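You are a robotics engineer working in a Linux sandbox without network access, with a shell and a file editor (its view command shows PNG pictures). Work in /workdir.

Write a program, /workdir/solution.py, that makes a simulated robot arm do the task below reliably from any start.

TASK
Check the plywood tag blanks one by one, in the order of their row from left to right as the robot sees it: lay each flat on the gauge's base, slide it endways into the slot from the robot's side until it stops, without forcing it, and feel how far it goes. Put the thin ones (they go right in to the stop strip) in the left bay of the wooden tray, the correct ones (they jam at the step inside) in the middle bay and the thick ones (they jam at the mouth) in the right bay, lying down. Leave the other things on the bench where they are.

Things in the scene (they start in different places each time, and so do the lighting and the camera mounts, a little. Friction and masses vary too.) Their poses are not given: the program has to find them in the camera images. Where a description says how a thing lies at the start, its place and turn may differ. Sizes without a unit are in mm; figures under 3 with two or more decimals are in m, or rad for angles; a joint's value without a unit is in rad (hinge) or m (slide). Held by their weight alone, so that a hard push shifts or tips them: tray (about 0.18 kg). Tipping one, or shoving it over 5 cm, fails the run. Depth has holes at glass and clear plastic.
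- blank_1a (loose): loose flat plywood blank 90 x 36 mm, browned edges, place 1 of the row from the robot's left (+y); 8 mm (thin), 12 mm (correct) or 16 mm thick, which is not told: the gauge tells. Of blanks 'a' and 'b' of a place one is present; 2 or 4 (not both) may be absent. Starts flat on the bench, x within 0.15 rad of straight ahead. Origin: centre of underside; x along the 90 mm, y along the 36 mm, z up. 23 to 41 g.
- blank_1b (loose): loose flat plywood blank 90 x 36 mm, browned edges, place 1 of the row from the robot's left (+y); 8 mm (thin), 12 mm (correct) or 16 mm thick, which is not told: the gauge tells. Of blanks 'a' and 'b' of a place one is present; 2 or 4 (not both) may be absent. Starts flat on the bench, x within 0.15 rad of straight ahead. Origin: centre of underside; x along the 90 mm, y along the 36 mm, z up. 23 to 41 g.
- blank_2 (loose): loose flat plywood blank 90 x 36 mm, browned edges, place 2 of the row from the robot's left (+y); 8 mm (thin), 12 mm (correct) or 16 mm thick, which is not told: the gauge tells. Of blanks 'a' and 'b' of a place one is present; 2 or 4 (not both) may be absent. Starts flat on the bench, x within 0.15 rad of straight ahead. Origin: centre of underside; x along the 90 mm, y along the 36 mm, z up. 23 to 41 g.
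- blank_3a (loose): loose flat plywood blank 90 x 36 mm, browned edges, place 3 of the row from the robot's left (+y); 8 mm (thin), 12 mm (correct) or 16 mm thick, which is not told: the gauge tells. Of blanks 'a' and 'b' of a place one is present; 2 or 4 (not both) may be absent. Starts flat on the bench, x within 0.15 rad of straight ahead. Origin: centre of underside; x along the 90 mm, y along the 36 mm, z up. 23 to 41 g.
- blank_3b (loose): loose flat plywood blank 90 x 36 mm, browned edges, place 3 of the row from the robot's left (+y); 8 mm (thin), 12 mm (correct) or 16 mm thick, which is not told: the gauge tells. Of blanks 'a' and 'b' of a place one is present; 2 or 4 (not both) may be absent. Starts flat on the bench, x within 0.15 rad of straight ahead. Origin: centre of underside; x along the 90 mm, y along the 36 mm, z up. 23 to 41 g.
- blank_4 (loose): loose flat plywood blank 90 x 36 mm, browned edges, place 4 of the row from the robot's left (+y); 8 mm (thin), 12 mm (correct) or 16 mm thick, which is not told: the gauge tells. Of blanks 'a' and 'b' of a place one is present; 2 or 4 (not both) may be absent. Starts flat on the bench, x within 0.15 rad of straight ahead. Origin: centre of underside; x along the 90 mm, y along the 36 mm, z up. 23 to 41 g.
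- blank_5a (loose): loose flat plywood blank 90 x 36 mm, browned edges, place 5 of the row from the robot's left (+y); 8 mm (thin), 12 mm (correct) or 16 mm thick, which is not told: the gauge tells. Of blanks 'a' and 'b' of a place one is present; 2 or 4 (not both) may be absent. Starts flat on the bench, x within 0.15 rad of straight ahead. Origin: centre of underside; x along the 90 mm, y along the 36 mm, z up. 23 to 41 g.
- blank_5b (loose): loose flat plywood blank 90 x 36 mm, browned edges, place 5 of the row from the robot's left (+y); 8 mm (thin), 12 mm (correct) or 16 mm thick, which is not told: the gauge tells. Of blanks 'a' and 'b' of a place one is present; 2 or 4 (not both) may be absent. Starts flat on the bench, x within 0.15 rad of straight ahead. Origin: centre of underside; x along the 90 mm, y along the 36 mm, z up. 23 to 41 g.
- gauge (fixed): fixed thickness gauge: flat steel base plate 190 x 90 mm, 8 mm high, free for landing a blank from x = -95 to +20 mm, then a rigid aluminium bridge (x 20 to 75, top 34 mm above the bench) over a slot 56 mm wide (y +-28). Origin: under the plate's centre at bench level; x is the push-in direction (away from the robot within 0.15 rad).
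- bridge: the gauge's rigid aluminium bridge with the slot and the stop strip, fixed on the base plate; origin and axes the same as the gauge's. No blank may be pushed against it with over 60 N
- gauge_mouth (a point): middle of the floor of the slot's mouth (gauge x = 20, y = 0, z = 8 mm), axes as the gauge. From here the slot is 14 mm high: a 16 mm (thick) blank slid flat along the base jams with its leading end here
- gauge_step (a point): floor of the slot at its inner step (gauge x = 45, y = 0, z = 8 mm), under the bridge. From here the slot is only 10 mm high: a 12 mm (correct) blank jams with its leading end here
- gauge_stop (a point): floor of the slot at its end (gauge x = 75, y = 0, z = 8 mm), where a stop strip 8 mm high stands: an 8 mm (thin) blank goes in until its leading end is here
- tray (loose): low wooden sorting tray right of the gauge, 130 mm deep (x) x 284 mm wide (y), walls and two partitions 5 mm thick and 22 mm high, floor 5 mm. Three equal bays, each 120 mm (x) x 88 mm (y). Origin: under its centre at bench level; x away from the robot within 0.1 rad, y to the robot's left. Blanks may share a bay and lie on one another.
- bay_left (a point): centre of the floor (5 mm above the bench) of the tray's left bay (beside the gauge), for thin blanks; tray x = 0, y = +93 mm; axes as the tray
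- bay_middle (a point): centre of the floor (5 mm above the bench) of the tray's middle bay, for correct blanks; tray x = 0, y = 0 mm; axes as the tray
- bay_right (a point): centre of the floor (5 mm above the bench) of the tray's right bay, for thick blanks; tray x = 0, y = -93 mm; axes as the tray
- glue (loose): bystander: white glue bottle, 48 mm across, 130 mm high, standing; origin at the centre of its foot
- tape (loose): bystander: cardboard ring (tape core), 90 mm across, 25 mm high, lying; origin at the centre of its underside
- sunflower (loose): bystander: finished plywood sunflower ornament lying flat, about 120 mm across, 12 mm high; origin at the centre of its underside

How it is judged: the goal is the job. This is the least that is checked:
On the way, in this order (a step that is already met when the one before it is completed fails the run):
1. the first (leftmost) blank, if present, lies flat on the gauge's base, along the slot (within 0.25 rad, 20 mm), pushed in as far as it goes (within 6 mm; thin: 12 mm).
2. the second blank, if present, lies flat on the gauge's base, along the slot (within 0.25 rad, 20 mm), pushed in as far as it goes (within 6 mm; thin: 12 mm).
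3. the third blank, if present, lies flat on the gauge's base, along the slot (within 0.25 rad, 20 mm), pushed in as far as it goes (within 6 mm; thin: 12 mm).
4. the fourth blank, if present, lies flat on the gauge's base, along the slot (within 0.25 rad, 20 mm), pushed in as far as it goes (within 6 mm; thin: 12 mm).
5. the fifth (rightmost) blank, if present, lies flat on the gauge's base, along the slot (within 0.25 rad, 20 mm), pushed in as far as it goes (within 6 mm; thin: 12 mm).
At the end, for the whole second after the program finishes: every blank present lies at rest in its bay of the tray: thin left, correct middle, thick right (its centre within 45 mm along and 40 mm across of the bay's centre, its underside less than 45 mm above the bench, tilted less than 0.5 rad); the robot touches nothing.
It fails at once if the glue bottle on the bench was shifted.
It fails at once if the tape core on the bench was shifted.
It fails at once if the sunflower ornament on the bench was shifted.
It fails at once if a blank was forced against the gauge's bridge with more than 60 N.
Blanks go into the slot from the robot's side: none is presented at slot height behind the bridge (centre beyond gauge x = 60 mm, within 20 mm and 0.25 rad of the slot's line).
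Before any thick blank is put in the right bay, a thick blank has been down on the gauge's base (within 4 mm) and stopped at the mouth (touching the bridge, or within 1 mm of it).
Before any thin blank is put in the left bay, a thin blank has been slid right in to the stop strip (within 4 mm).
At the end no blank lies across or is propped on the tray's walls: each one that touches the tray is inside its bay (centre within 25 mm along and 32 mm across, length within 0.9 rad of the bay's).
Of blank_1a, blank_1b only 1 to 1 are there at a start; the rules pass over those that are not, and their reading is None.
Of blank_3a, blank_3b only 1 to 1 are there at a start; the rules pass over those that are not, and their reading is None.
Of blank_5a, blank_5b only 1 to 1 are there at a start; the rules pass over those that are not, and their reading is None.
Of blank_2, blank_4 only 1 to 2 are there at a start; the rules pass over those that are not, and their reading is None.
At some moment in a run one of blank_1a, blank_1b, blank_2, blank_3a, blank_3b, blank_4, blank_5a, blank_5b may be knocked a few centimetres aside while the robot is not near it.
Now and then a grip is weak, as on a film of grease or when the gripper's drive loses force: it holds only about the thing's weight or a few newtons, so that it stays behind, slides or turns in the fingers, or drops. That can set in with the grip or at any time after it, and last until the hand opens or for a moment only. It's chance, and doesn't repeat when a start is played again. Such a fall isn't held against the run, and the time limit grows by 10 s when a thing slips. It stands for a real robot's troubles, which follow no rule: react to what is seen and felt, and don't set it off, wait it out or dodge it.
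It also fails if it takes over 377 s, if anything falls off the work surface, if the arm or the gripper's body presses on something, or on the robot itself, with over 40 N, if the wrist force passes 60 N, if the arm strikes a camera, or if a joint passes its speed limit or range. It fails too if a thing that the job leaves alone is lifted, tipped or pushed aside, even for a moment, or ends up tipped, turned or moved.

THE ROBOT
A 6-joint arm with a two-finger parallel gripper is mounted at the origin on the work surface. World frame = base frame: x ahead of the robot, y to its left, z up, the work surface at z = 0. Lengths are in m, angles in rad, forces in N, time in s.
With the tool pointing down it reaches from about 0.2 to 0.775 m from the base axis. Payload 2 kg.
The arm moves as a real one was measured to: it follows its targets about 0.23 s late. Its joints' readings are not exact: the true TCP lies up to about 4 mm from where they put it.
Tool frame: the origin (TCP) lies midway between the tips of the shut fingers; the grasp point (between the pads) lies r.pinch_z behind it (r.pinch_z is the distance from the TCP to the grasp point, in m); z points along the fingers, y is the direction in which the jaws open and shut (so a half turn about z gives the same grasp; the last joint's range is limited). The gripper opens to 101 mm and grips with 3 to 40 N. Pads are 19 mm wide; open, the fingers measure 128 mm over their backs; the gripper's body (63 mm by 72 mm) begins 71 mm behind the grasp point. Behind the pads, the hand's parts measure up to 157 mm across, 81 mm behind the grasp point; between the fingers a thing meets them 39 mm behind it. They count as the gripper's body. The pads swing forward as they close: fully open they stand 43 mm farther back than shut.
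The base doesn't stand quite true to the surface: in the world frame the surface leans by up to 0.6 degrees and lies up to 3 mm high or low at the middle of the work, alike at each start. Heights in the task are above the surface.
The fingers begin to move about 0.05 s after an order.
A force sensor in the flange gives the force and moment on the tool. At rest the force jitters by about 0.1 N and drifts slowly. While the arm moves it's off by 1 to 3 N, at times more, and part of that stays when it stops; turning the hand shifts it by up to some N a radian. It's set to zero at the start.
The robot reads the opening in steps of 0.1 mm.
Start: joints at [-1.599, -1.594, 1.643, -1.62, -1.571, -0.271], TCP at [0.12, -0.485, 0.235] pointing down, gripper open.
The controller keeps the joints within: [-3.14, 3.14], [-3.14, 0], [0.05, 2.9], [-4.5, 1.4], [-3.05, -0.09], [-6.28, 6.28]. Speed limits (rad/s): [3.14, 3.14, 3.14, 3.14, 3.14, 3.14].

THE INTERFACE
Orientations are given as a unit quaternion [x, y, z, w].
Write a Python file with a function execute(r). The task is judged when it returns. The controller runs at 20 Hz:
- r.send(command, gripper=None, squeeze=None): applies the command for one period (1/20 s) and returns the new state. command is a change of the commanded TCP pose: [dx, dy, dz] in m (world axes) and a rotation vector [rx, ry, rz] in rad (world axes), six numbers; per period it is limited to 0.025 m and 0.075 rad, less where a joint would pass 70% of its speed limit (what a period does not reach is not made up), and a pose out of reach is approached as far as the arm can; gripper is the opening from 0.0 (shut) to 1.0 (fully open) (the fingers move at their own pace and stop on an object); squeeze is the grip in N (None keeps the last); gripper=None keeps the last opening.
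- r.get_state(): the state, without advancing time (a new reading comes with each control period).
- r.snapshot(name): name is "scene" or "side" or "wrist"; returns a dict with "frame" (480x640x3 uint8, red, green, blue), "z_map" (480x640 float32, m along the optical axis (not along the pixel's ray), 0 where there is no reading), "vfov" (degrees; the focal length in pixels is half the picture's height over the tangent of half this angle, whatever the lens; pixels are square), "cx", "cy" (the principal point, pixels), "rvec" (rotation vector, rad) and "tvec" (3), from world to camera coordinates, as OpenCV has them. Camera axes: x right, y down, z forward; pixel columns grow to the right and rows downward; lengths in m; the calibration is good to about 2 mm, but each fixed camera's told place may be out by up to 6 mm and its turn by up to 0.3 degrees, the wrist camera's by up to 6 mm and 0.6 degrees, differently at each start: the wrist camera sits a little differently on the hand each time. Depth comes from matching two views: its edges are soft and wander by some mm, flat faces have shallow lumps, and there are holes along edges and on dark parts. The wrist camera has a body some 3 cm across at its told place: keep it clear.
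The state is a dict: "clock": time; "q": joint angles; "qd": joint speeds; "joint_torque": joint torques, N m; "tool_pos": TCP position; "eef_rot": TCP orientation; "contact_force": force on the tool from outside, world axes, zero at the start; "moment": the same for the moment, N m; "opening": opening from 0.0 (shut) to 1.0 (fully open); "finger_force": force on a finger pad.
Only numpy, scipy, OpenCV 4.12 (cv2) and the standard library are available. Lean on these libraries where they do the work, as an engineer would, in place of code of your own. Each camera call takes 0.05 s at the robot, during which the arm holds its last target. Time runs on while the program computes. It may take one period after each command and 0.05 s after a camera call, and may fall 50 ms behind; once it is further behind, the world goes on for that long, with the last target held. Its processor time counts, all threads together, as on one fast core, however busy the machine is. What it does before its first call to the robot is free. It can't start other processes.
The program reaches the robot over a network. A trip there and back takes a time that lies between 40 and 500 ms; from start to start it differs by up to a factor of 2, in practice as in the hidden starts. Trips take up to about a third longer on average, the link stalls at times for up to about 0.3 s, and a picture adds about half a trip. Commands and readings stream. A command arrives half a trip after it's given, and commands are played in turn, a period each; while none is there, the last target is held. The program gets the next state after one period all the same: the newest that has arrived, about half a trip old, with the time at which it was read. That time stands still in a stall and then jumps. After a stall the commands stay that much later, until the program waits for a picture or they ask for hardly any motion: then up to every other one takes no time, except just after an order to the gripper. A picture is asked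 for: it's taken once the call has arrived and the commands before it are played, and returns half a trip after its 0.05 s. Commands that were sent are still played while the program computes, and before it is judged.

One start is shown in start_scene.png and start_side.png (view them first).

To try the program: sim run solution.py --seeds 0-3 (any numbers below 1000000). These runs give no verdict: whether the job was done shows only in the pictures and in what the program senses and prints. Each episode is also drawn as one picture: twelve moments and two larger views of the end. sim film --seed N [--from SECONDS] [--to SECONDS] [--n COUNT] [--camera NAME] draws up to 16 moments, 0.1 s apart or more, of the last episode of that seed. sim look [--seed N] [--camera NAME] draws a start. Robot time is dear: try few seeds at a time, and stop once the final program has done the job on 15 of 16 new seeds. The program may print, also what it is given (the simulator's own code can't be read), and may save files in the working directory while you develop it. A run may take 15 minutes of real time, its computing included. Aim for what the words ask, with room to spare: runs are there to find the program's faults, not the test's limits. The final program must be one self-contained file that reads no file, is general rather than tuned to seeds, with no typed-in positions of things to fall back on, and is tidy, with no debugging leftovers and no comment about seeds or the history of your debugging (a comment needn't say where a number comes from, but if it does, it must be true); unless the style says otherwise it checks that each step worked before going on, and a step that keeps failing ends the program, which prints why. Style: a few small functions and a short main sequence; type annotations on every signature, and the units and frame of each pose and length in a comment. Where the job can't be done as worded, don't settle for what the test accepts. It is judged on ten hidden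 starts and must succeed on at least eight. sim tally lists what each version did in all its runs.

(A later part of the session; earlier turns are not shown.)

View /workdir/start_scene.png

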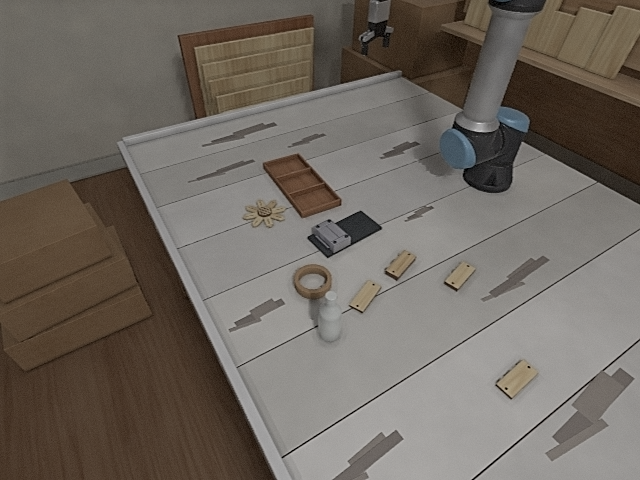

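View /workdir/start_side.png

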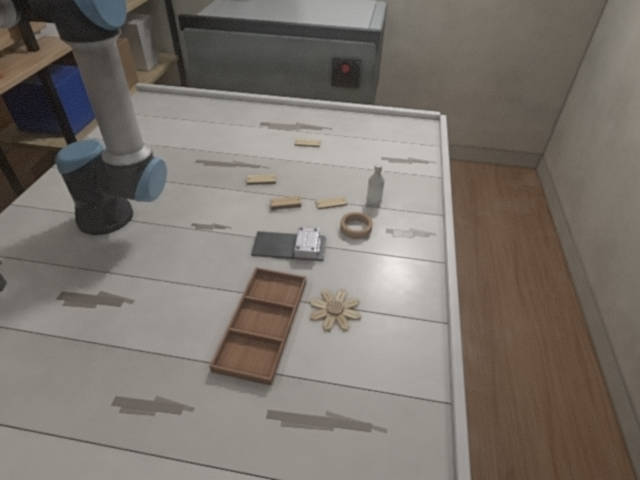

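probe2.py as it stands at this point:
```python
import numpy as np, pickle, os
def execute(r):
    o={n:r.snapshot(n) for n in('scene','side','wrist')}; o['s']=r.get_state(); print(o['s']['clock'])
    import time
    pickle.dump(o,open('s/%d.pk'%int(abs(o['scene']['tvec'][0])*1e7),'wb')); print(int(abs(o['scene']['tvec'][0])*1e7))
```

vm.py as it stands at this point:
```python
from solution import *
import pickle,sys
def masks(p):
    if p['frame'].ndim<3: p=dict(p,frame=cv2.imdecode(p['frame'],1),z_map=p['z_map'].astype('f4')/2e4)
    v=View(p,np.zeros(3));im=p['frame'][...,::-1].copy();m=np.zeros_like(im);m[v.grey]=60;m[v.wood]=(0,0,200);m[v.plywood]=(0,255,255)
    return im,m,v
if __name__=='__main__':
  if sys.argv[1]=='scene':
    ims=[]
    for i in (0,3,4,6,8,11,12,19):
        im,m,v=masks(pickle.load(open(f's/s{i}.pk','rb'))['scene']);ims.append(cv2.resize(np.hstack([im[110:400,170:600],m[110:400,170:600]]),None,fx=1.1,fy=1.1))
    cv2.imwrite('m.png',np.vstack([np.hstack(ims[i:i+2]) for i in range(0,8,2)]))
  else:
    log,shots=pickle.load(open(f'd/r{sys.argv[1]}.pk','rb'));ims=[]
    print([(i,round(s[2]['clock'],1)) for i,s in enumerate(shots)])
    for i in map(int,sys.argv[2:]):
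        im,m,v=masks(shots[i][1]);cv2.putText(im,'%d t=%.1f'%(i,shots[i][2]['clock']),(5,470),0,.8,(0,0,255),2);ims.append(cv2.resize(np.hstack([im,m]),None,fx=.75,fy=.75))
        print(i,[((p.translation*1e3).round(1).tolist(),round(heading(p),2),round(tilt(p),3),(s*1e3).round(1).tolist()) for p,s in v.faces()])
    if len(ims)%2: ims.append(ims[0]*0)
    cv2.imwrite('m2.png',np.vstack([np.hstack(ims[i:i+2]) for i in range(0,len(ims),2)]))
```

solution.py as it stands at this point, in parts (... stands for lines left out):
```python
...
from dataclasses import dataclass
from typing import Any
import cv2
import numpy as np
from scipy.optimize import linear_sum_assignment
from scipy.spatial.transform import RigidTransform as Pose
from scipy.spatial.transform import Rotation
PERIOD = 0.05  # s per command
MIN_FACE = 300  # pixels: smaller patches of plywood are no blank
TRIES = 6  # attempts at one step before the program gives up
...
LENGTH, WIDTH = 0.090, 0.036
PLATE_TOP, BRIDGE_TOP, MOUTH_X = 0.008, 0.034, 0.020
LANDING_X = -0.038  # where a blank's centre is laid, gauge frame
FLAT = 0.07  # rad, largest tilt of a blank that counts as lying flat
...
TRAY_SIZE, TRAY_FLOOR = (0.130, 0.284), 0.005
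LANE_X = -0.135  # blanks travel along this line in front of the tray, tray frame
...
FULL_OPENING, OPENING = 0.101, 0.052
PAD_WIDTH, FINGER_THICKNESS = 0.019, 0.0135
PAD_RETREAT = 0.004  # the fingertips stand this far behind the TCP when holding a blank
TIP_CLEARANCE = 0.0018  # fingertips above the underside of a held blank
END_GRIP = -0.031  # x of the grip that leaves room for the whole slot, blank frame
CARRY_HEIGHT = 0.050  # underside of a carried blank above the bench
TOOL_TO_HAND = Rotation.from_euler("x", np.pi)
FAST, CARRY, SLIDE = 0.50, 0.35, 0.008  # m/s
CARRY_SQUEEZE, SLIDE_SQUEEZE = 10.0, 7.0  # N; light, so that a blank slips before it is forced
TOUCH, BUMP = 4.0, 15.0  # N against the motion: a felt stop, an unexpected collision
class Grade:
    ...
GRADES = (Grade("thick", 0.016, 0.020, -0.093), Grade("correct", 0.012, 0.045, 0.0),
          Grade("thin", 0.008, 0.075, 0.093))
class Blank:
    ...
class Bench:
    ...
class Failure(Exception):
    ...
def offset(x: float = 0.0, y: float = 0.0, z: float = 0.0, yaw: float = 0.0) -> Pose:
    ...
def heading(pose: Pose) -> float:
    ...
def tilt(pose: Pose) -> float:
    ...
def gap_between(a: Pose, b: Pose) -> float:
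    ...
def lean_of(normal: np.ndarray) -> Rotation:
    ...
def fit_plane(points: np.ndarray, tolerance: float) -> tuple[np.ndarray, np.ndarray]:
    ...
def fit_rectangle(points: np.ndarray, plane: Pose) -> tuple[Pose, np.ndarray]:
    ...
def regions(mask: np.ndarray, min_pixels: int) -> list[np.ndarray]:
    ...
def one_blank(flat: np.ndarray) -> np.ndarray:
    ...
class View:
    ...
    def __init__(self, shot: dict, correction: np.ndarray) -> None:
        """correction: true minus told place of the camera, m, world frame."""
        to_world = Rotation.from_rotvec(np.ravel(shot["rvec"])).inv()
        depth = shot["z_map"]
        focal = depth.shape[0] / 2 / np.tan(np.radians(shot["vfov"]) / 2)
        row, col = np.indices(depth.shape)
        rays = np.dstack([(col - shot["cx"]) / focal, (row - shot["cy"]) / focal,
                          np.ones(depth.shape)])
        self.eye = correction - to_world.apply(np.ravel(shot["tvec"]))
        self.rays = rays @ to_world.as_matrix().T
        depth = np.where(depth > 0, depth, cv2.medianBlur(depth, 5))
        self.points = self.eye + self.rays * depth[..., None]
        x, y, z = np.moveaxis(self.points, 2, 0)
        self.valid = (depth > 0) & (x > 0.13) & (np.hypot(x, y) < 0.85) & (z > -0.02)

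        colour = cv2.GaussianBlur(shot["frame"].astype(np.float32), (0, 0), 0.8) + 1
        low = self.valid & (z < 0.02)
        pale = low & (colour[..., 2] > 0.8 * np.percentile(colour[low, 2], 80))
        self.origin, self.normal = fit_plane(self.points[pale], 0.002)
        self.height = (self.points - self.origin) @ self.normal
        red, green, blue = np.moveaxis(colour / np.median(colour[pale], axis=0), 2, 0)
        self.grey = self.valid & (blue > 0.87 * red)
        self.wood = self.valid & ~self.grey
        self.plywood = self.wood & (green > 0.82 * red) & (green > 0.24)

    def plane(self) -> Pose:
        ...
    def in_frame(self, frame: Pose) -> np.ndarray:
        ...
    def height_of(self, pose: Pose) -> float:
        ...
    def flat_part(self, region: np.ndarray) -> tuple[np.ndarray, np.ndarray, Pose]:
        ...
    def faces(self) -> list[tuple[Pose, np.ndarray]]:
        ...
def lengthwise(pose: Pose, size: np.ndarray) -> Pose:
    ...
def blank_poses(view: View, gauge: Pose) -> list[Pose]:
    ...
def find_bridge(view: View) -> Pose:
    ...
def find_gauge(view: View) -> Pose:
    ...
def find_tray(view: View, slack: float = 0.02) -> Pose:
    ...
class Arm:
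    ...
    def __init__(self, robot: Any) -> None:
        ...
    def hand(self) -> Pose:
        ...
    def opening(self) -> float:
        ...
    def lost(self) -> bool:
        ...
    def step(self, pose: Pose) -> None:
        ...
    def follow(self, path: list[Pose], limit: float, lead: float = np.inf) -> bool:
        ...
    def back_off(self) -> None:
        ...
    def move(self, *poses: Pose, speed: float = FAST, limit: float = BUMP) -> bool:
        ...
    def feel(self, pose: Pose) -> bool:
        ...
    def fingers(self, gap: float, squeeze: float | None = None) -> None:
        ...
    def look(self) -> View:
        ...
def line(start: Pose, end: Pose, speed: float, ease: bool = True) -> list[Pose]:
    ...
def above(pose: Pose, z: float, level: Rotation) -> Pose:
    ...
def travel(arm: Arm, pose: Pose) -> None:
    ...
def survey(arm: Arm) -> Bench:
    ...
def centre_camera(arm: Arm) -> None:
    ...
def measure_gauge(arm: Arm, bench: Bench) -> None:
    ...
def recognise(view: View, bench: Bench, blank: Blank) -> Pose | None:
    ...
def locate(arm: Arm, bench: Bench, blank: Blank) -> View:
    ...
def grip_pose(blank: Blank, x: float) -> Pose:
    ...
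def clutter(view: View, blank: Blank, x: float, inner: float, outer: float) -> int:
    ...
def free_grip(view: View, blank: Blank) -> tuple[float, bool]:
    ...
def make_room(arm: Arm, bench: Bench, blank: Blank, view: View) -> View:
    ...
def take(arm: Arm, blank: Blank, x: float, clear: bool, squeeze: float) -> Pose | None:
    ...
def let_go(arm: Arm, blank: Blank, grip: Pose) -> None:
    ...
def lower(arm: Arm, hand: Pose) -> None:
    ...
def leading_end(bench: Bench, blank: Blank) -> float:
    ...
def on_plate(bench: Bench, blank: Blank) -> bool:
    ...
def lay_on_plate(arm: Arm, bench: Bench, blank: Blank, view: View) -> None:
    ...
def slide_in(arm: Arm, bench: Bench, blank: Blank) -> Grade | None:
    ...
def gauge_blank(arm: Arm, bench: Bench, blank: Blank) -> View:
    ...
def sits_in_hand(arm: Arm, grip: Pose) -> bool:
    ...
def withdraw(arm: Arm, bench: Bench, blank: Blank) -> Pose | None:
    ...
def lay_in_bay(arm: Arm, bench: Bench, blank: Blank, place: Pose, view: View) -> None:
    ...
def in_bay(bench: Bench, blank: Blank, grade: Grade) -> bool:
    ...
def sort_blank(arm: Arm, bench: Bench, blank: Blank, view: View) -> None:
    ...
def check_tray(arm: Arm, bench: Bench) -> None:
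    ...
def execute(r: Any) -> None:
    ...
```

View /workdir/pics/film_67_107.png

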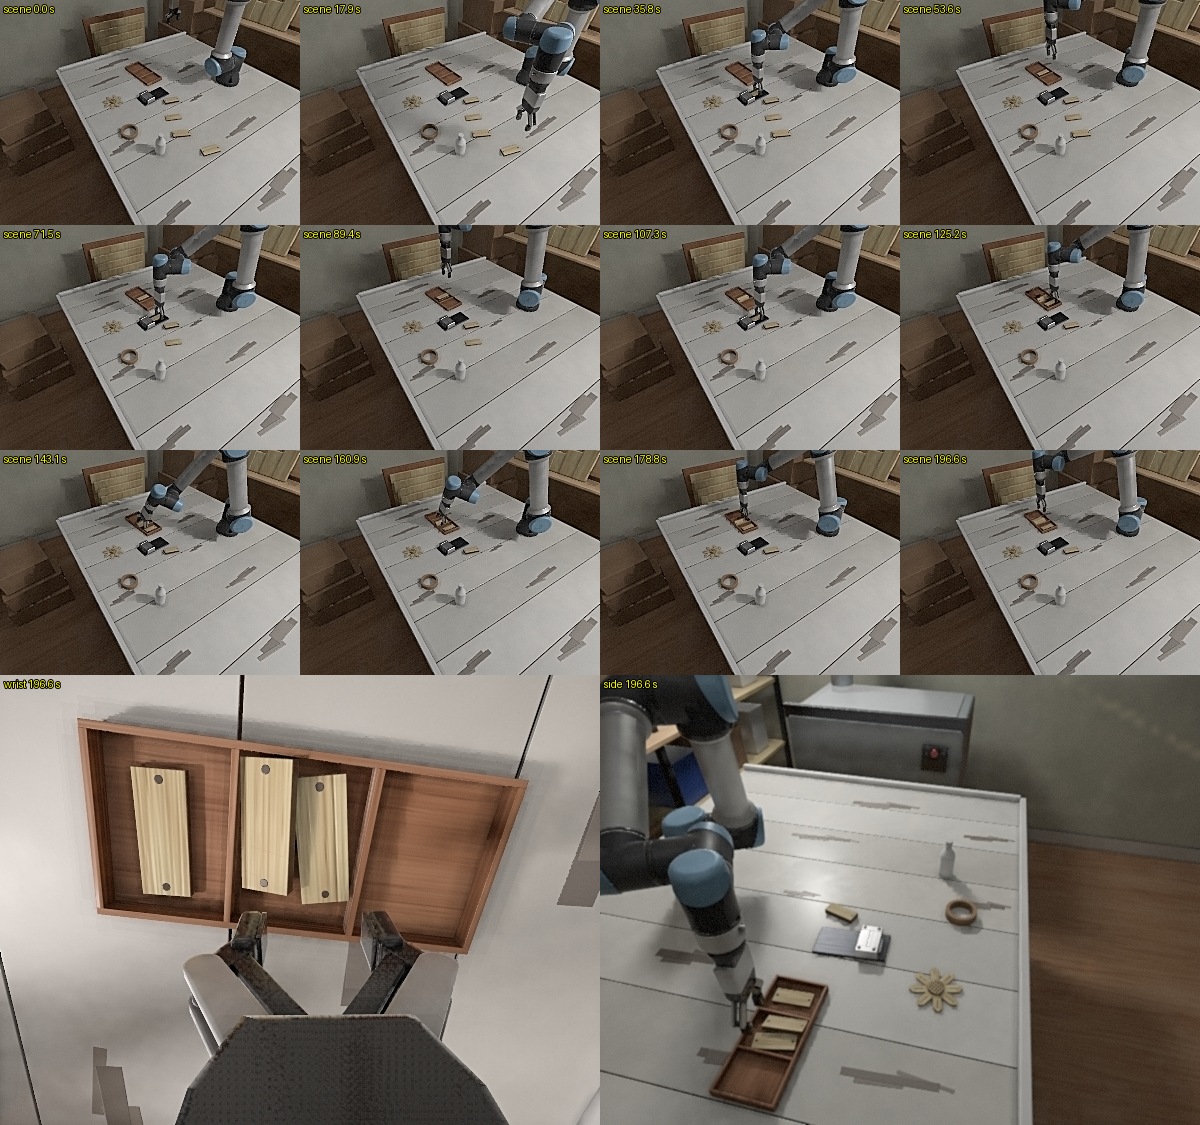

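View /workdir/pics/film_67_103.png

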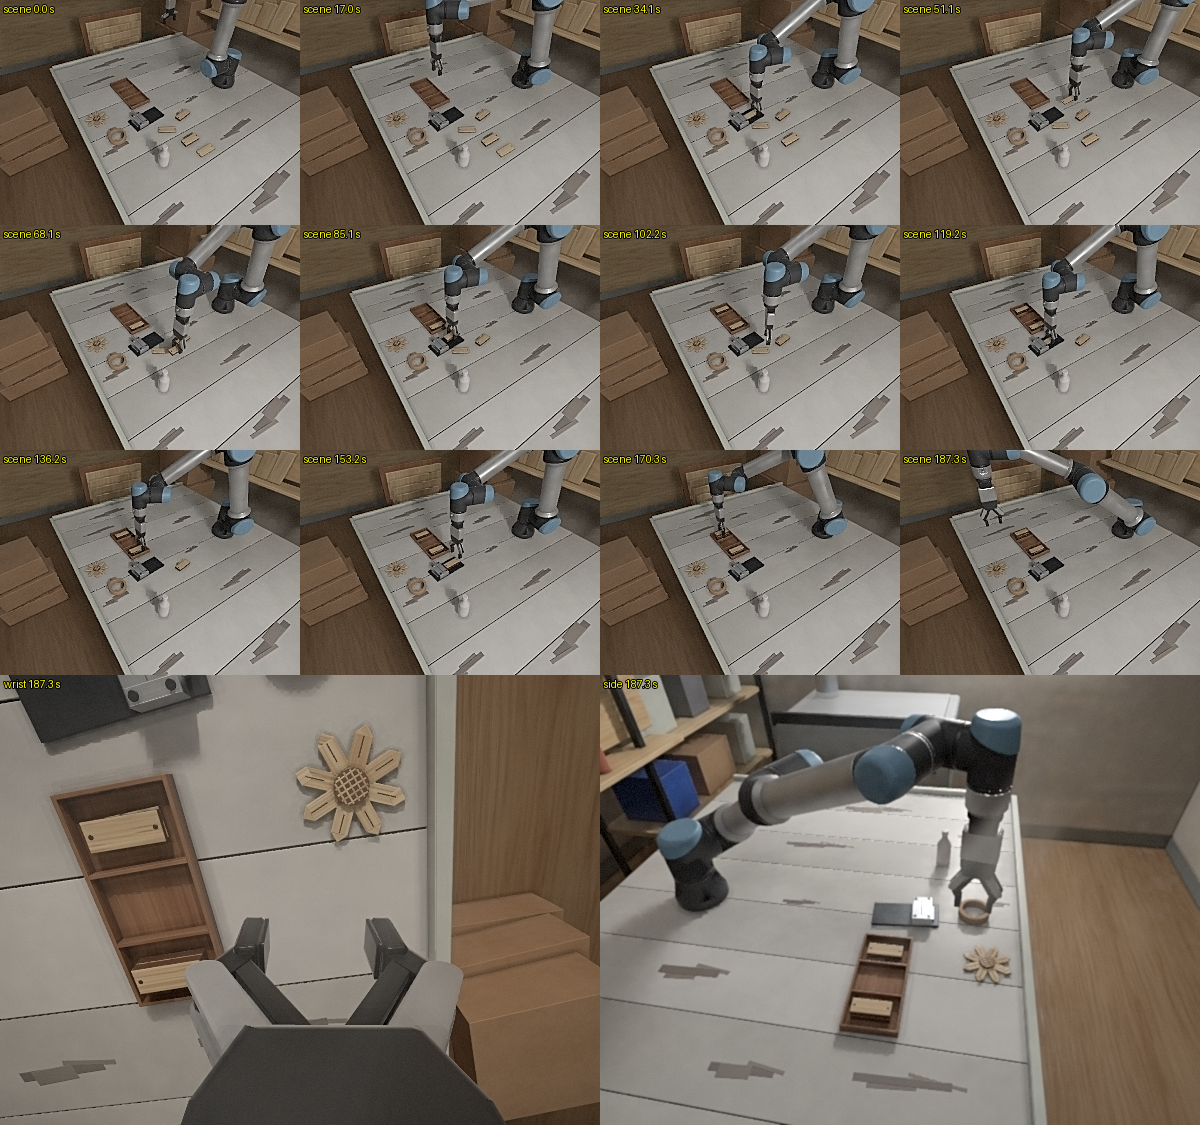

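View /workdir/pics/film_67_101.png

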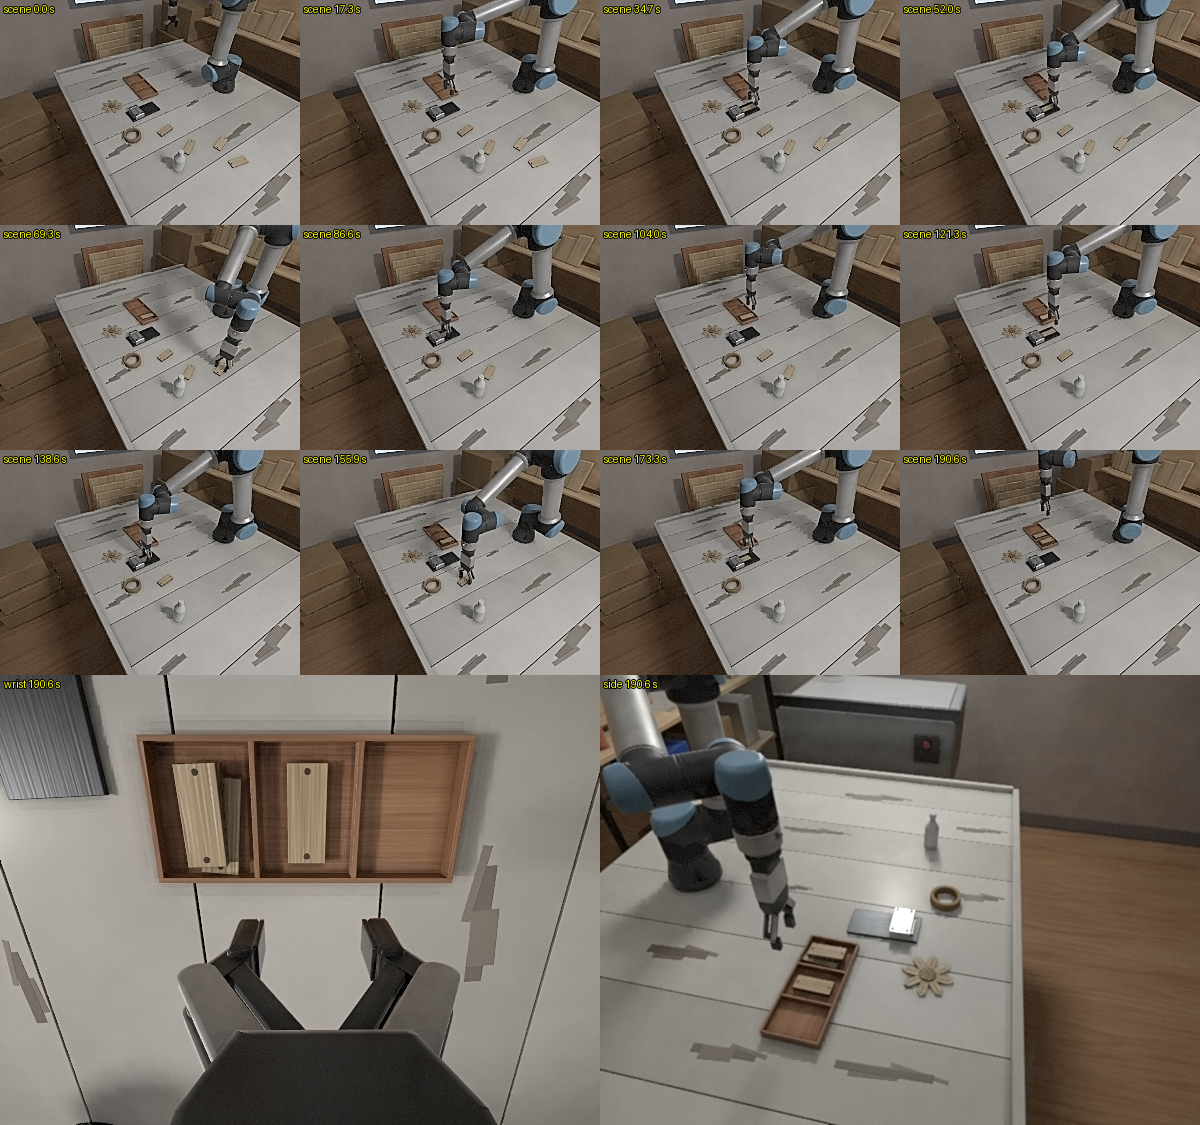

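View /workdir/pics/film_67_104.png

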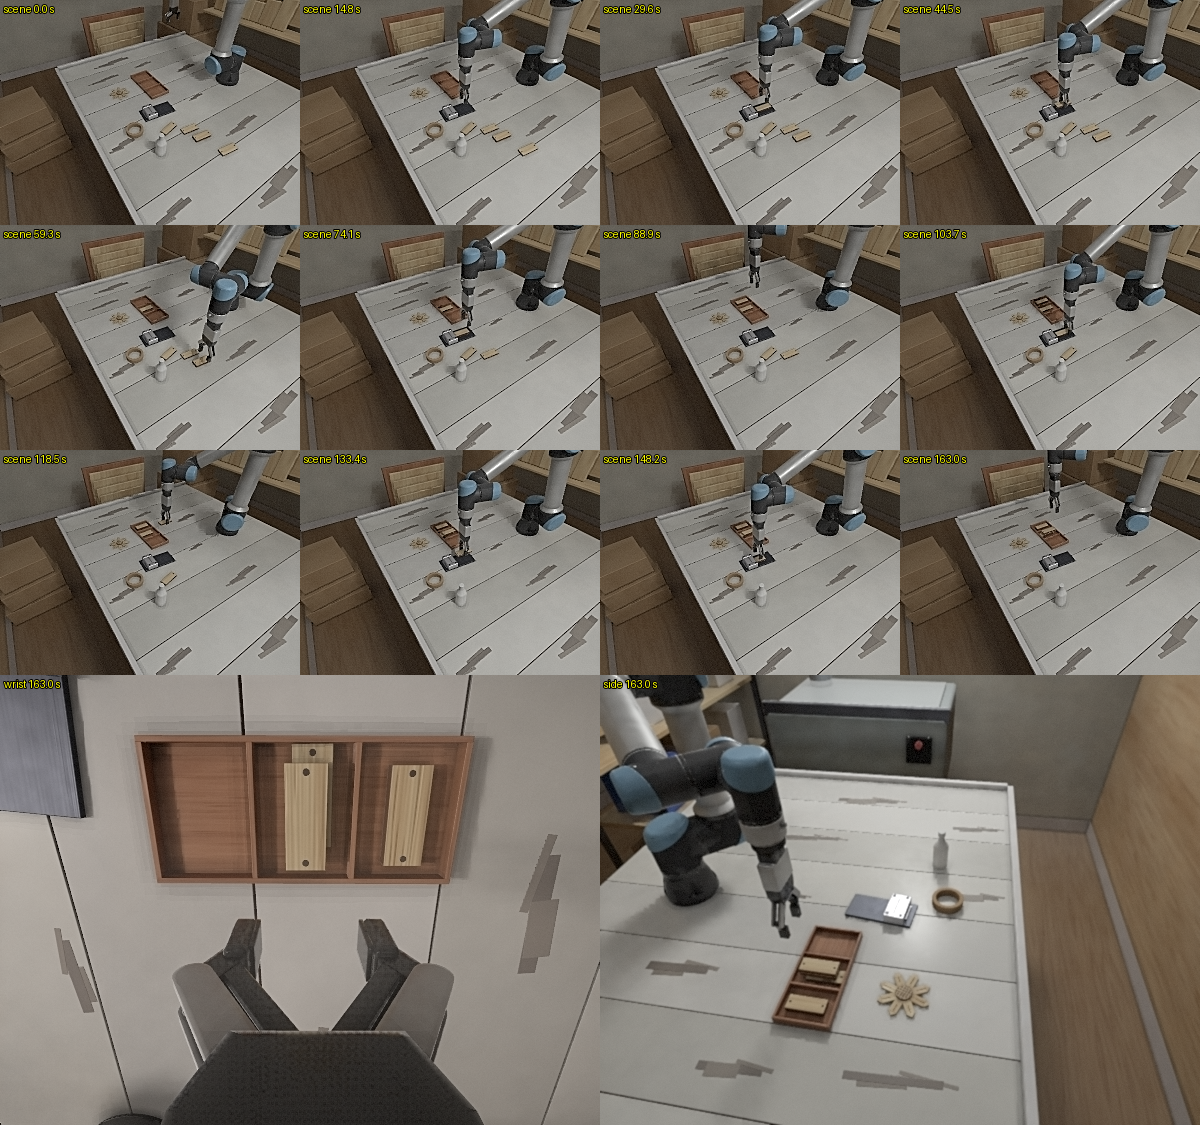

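```bash
cd /workdir; sim run probe2.py --seeds 100-131 | grep -v -e peaks -e printed -e drawn | paste - - - > ids.txt; awk '/seed/{gsub(":","",$2); system("mv s/"$7".pk s/s"$2".pk")}' ids.txt
sed -i 's/np.hypot(x, y) < 0.85/np.hypot(x, y) < 1.0/' solution.py
cat > t4.py <<'E'
from vm import *
ims=[]
for i in list(range(20))+list(range(100,132)):
    im,m,v=masks(pickle.load(open(f's/s{i}.pk','rb'))['scene']);o=[]
    for region in regions(v.wood&(v.points[...,2]>-.02),120):
        core=cv2.erode(region.astype('u1'),np.ones((3,3)))>0
        pose,size=fit_rectangle(v.points[core],v.plane());h=v.height[core]
        if size.max()<.16: o.append('%.0fx%.0f h%.0f/%.0f p%.1f'%(size.max()*1e3,size.min()*1e3,np.median(h)*1e3,np.percentile(h,90)*1e3,v.plywood[core].mean()))
    print(i,len(o),' | '.join(o))
    if i>=100: ims.append(np.vstack([im[110:420,170:600:1]])[::1,::1]);ims[-1][m[110:420,170:600,2]>100]//=2;ims[-1]=np.where((m[110:420,170:600,2:]>100),m[110:420,170:600],ims[-1])
cv2.imwrite('m.png',cv2.resize(np.vstack([np.hstack(ims[i:i+4]) for i in range(0,32,4)]),None,fx=.8,fy=.8))
E
python3 t4.py
```

View /workdir/m.png

```text
0 7 94x86 h20/25 p1.0 | 85x45 h15/18 p1.0 | 100x95 h8/11 p1.0 | 88x35 h9/10 p1.0 | 87x36 h12/14 p1.0 | 83x33 h9/11 p1.0 | 82x38 h16/18 p1.0
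1 6 89x89 h21/25 p0.6 | 107x105 h7/11 p1.0 | 90x33 h8/10 p1.0 | 101x38 h16/18 p0.9 | 89x35 h9/11 p1.0 | 84x44 h11/13 p1.0
2 7 101x83 h19/25 p0.9 | 97x42 h11/13 p1.0 | 103x102 h7/11 p1.0 | 88x44 h16/18 p1.0 | 85x39 h12/15 p1.0 | 83x35 h8/10 p1.0 | 89x44 h10/12 p1.0
3 6 90x89 h20/25 p0.9 | 105x105 h6/12 p1.0 | 89x39 h12/14 p1.0 | 88x40 h12/14 p1.0 | 85x37 h6/9 p1.0 | 83x37 h16/18 p0.9
4 7 87x40 h12/14 p1.0 | 89x83 h20/25 p1.0 | 87x47 h16/18 p1.0 | 100x99 h5/11 p1.0 | 84x36 h7/9 p1.0 | 84x37 h12/14 p1.0 | 88x34 h11/14 p1.0
5 6 85x34 h7/9 p1.0 | 89x85 h20/25 p1.0 | 88x44 h15/18 p0.9 | 105x104 h6/11 p1.0 | 85x36 h8/11 p1.0 | 91x44 h11/13 p0.9
6 6 87x84 h21/26 p1.0 | 105x100 h7/12 p1.0 | 96x34 h8/10 p1.0 | 86x37 h12/13 p1.0 | 86x35 h16/18 p1.0 | 84x36 h7/9 p1.0
7 6 93x85 h21/25 p1.0 | 107x105 h7/11 p1.0 | 93x37 h8/9 p1.0 | 91x39 h11/13 p1.0 | 84x37 h7/10 p1.0 | 87x38 h16/18 p0.9
8 8 90x84 h21/25 p1.0 | 84x36 h17/19 p1.0 | 101x100 h7/12 p1.0 | 90x33 h11/13 p1.0 | 85x35 h7/10 p1.0 | 85x31 h8/10 p1.0 | 82x35 h12/14 p1.0 | 30x15 h410/447 p0.3
9 7 104x85 h20/25 p0.9 | 87x48 h15/17 p1.0 | 89x41 h11/13 p1.0 | 107x102 h5/9 p1.0 | 87x42 h12/14 p1.0 | 85x43 h15/17 p0.9 | 89x34 h8/9 p1.0
10 7 87x41 h15/17 p1.0 | 87x83 h22/25 p1.0 | 91x34 h8/10 p1.0 | 84x36 h12/14 p1.0 | 97x93 h6/10 p1.0 | 86x32 h9/10 p1.0 | 85x36 h12/14 p1.0
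11 6 99x91 h20/25 p0.9 | 106x101 h6/10 p1.0 | 86x47 h15/18 p1.0 | 85x38 h11/13 p1.0 | 86x35 h13/15 p1.0 | 85x42 h11/13 p0.9
12 7 91x33 h12/14 p1.0 | 94x89 h19/24 p0.9 | 98x37 h15/17 p1.0 | 102x93 h6/10 p1.0 | 85x34 h8/10 p1.0 | 84x38 h7/9 p1.0 | 86x34 h15/17 p1.0
13 7 108x100 h6/10 p0.9 | 91x85 h22/26 p0.8 | 88x46 h15/17 p0.9 | 86x33 h8/10 p1.0 | 84x38 h8/10 p1.0 | 83x35 h7/9 p1.0 | 95x36 h15/18 p0.9
14 7 86x35 h12/14 p1.0 | 86x86 h22/25 p1.0 | 87x34 h16/18 p1.0 | 97x95 h6/10 p1.0 | 83x32 h16/18 p1.0 | 84x31 h8/10 p1.0 | 81x29 h8/9 p1.0
15 6 89x86 h21/25 p0.8 | 106x105 h5/9 p1.0 | 88x32 h8/10 p1.0 | 97x34 h11/14 p1.0 | 89x33 h7/9 p1.0 | 84x36 h12/14 p1.0
16 7 87x34 h8/9 p1.0 | 93x87 h20/26 p1.0 | 88x34 h16/18 p1.0 | 106x102 h7/11 p1.0 | 87x34 h12/14 p1.0 | 83x34 h8/10 p1.0 | 87x34 h12/14 p1.0
17 7 92x84 h20/25 p0.9 | 86x42 h16/18 p1.0 | 82x28 h9/11 p1.0 | 102x98 h6/12 p1.0 | 84x35 h8/10 p1.0 | 84x38 h15/17 p0.9 | 85x31 h8/10 p1.0
18 6 92x42 h16/17 p1.0 | 87x33 h7/9 p1.0 | 95x86 h20/25 p1.0 | 104x103 h6/11 p1.0 | 90x44 h11/13 p1.0 | 89x48 h15/17 p1.0
19 6 90x87 h20/25 p1.0 | 103x99 h6/11 p1.0 | 88x34 h8/10 p1.0 | 86x44 h15/17 p1.0 | 83x48 h14/17 p0.9 | 81x38 h7/10 p1.0
100 6 92x87 h20/25 p0.9 | 107x106 h7/11 p1.0 | 87x44 h15/17 p1.0 | 85x33 h8/10 p1.0 | 86x35 h8/10 p1.0 | 83x37 h12/15 p1.0
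101 6 90x85 h20/24 p0.9 | 102x98 h7/11 p1.0 | 87x33 h8/10 p1.0 | 96x35 h9/11 p1.0 | 88x35 h7/9 p1.0 | 82x33 h12/14 p1.0
102 6 90x86 h20/25 p0.7 | 104x100 h6/10 p1.0 | 84x34 h8/10 p1.0 | 85x38 h7/9 p1.0 | 84x38 h7/9 p1.0 | 84x38 h11/13 p1.0
103 6 102x84 h19/25 p1.0 | 109x106 h6/11 p1.0 | 87x47 h16/19 p1.0 | 86x39 h8/10 p1.0 | 84x39 h9/10 p1.0 | 85x46 h15/18 p1.0
104 6 90x83 h21/26 p1.0 | 94x38 h11/13 p1.0 | 86x41 h16/18 p1.0 | 103x101 h6/10 p1.0 | 87x35 h12/13 p1.0 | 85x40 h11/14 p1.0
105 6 88x85 h21/25 p1.0 | 88x40 h12/14 p1.0 | 85x41 h16/18 p1.0 | 103x97 h7/11 p1.0 | 86x38 h15/18 p1.0 | 86x35 h8/10 p1.0
106 6 93x84 h21/25 p0.8 | 106x101 h7/12 p1.0 | 91x33 h7/9 p1.0 | 86x37 h12/14 p0.9 | 86x36 h8/10 p1.0 | 84x40 h11/13 p0.9
107 6 87x84 h20/25 p0.8 | 107x101 h6/10 p1.0 | 88x35 h12/14 p1.0 | 86x35 h11/13 p1.0 | 86x36 h7/9 p1.0 | 82x42 h14/17 p0.9
108 7 91x85 h20/24 p1.0 | 86x39 h15/17 p0.9 | 107x103 h6/11 p1.0 | 93x36 h12/14 p1.0 | 85x44 h15/18 p0.9 | 89x39 h11/13 p1.0 | 86x36 h7/9 p1.0
109 7 95x86 h20/25 p0.6 | 90x37 h15/17 p1.0 | 106x101 h7/11 p1.0 | 88x34 h8/10 p1.0 | 85x34 h8/10 p1.0 | 85x36 h9/11 p1.0 | 84x40 h11/14 p0.9
110 6 87x85 h20/25 p0.8 | 87x42 h16/18 p1.0 | 86x35 h8/10 p1.0 | 107x102 h6/11 p1.0 | 84x34 h8/10 p1.0 | 87x40 h14/16 p0.8
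111 6 92x85 h20/25 p0.9 | 90x47 h14/17 p1.0 | 88x45 h12/15 p1.0 | 104x103 h5/9 p1.0 | 88x51 h15/18 p0.9 | 85x39 h8/10 p1.0
112 6 93x85 h20/25 p1.0 | 85x34 h8/10 p1.0 | 102x100 h7/12 p1.0 | 86x36 h8/10 p1.0 | 84x40 h7/9 p1.0 | 85x40 h12/15 p1.0
113 6 98x92 h19/25 p0.9 | 85x45 h15/17 p1.0 | 101x100 h6/11 p1.0 | 83x36 h7/9 p1.0 | 82x38 h12/14 p1.0 | 84x46 h15/17 p1.0
114 6 100x92 h19/24 p1.0 | 86x45 h11/13 p1.0 | 85x52 h16/19 p0.9 | 103x101 h6/11 p1.0 | 83x42 h11/14 p1.0 | 85x37 h7/9 p1.0
115 6 90x84 h21/25 p1.0 | 100x98 h6/10 p1.0 | 89x33 h7/9 p1.0 | 82x35 h8/10 p1.0 | 88x36 h11/13 p1.0 | 82x34 h12/14 p1.0
116 7 90x86 h21/25 p0.7 | 90x34 h12/14 p1.0 | 105x101 h5/9 p1.0 | 86x35 h16/17 p1.0 | 86x38 h8/10 p1.0 | 83x36 h13/15 p1.0 | 88x33 h7/9 p1.0
117 6 87x40 h12/14 p1.0 | 87x85 h21/25 p1.0 | 87x43 h12/14 p1.0 | 101x99 h7/11 p1.0 | 83x35 h7/9 p1.0 | 86x36 h10/12 p1.0
118 6 87x44 h16/18 p1.0 | 91x83 h20/26 p1.0 | 87x38 h11/13 p1.0 | 101x100 h7/12 p1.0 | 83x37 h12/14 p1.0 | 82x36 h11/13 p1.0
119 7 89x87 h20/25 p0.9 | 88x38 h16/18 p0.9 | 86x33 h11/13 p1.0 | 103x101 h6/10 p1.0 | 88x35 h11/13 p1.0 | 86x34 h7/9 p1.0 | 85x40 h11/13 p0.9
120 7 93x87 h20/25 p0.9 | 87x34 h8/10 p1.0 | 107x102 h6/10 p1.0 | 87x38 h12/14 p1.0 | 85x42 h14/17 p1.0 | 84x37 h14/17 p0.9 | 85x33 h8/10 p1.0
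121 6 87x87 h20/25 p0.9 | 84x35 h8/10 p1.0 | 103x99 h6/10 p1.0 | 89x42 h12/14 p1.0 | 84x49 h14/17 p0.8 | 84x34 h8/10 p1.0
122 6 92x85 h21/25 p0.6 | 85x34 h8/10 p1.0 | 88x44 h16/18 p1.0 | 103x101 h7/11 p0.9 | 87x34 h8/10 p1.0 | 87x45 h15/17 p0.8
123 6 98x85 h20/25 p0.9 | 104x104 h7/11 p1.0 | 92x34 h7/9 p1.0 | 86x33 h11/13 p1.0 | 87x33 h7/10 p1.0 | 84x36 h13/15 p0.9
124 7 89x84 h20/25 p1.0 | 104x103 h6/12 p1.0 | 88x35 h16/18 p1.0 | 84x33 h9/10 p1.0 | 85x36 h7/9 p1.0 | 85x37 h11/14 p1.0 | 84x35 h11/13 p1.0
125 7 89x84 h21/25 p1.0 | 104x102 h5/10 p1.0 | 86x36 h12/14 p1.0 | 91x38 h16/18 p1.0 | 87x35 h15/17 p1.0 | 83x38 h12/14 p1.0 | 89x31 h8/10 p1.0
126 6 111x86 h20/25 p0.8 | 86x35 h8/10 p1.0 | 97x97 h6/10 p1.0 | 87x37 h17/19 p1.0 | 86x34 h11/13 p1.0 | 86x33 h13/15 p1.0
127 6 88x87 h21/26 p1.0 | 91x33 h12/14 p1.0 | 107x103 h7/13 p1.0 | 91x35 h16/18 p1.0 | 85x36 h12/14 p1.0 | 88x40 h16/19 p1.0
128 7 95x84 h18/24 p0.7 | 87x34 h12/14 p1.0 | 99x99 h7/13 p1.0 | 84x41 h15/17 p1.0 | 83x39 h7/9 p1.0 | 84x36 h7/9 p1.0 | 90x35 h11/13 p1.0
129 6 88x34 h7/9 p1.0 | 88x85 h20/24 p0.8 | 102x102 h6/10 p1.0 | 88x45 h15/17 p0.9 | 86x37 h8/10 p1.0 | 84x35 h11/14 p1.0
130 6 90x85 h20/25 p1.0 | 87x39 h12/14 p1.0 | 98x95 h6/9 p1.0 | 84x32 h12/14 p1.0 | 85x43 h15/18 p1.0 | 83x38 h7/9 p1.0
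131 6 105x84 h20/25 p0.9 | 89x39 h11/14 p1.0 | 90x39 h12/14 p1.0 | 102x101 h6/10 p1.0 | 85x42 h12/14 p1.0 | 88x40 h7/9 p1.0
```

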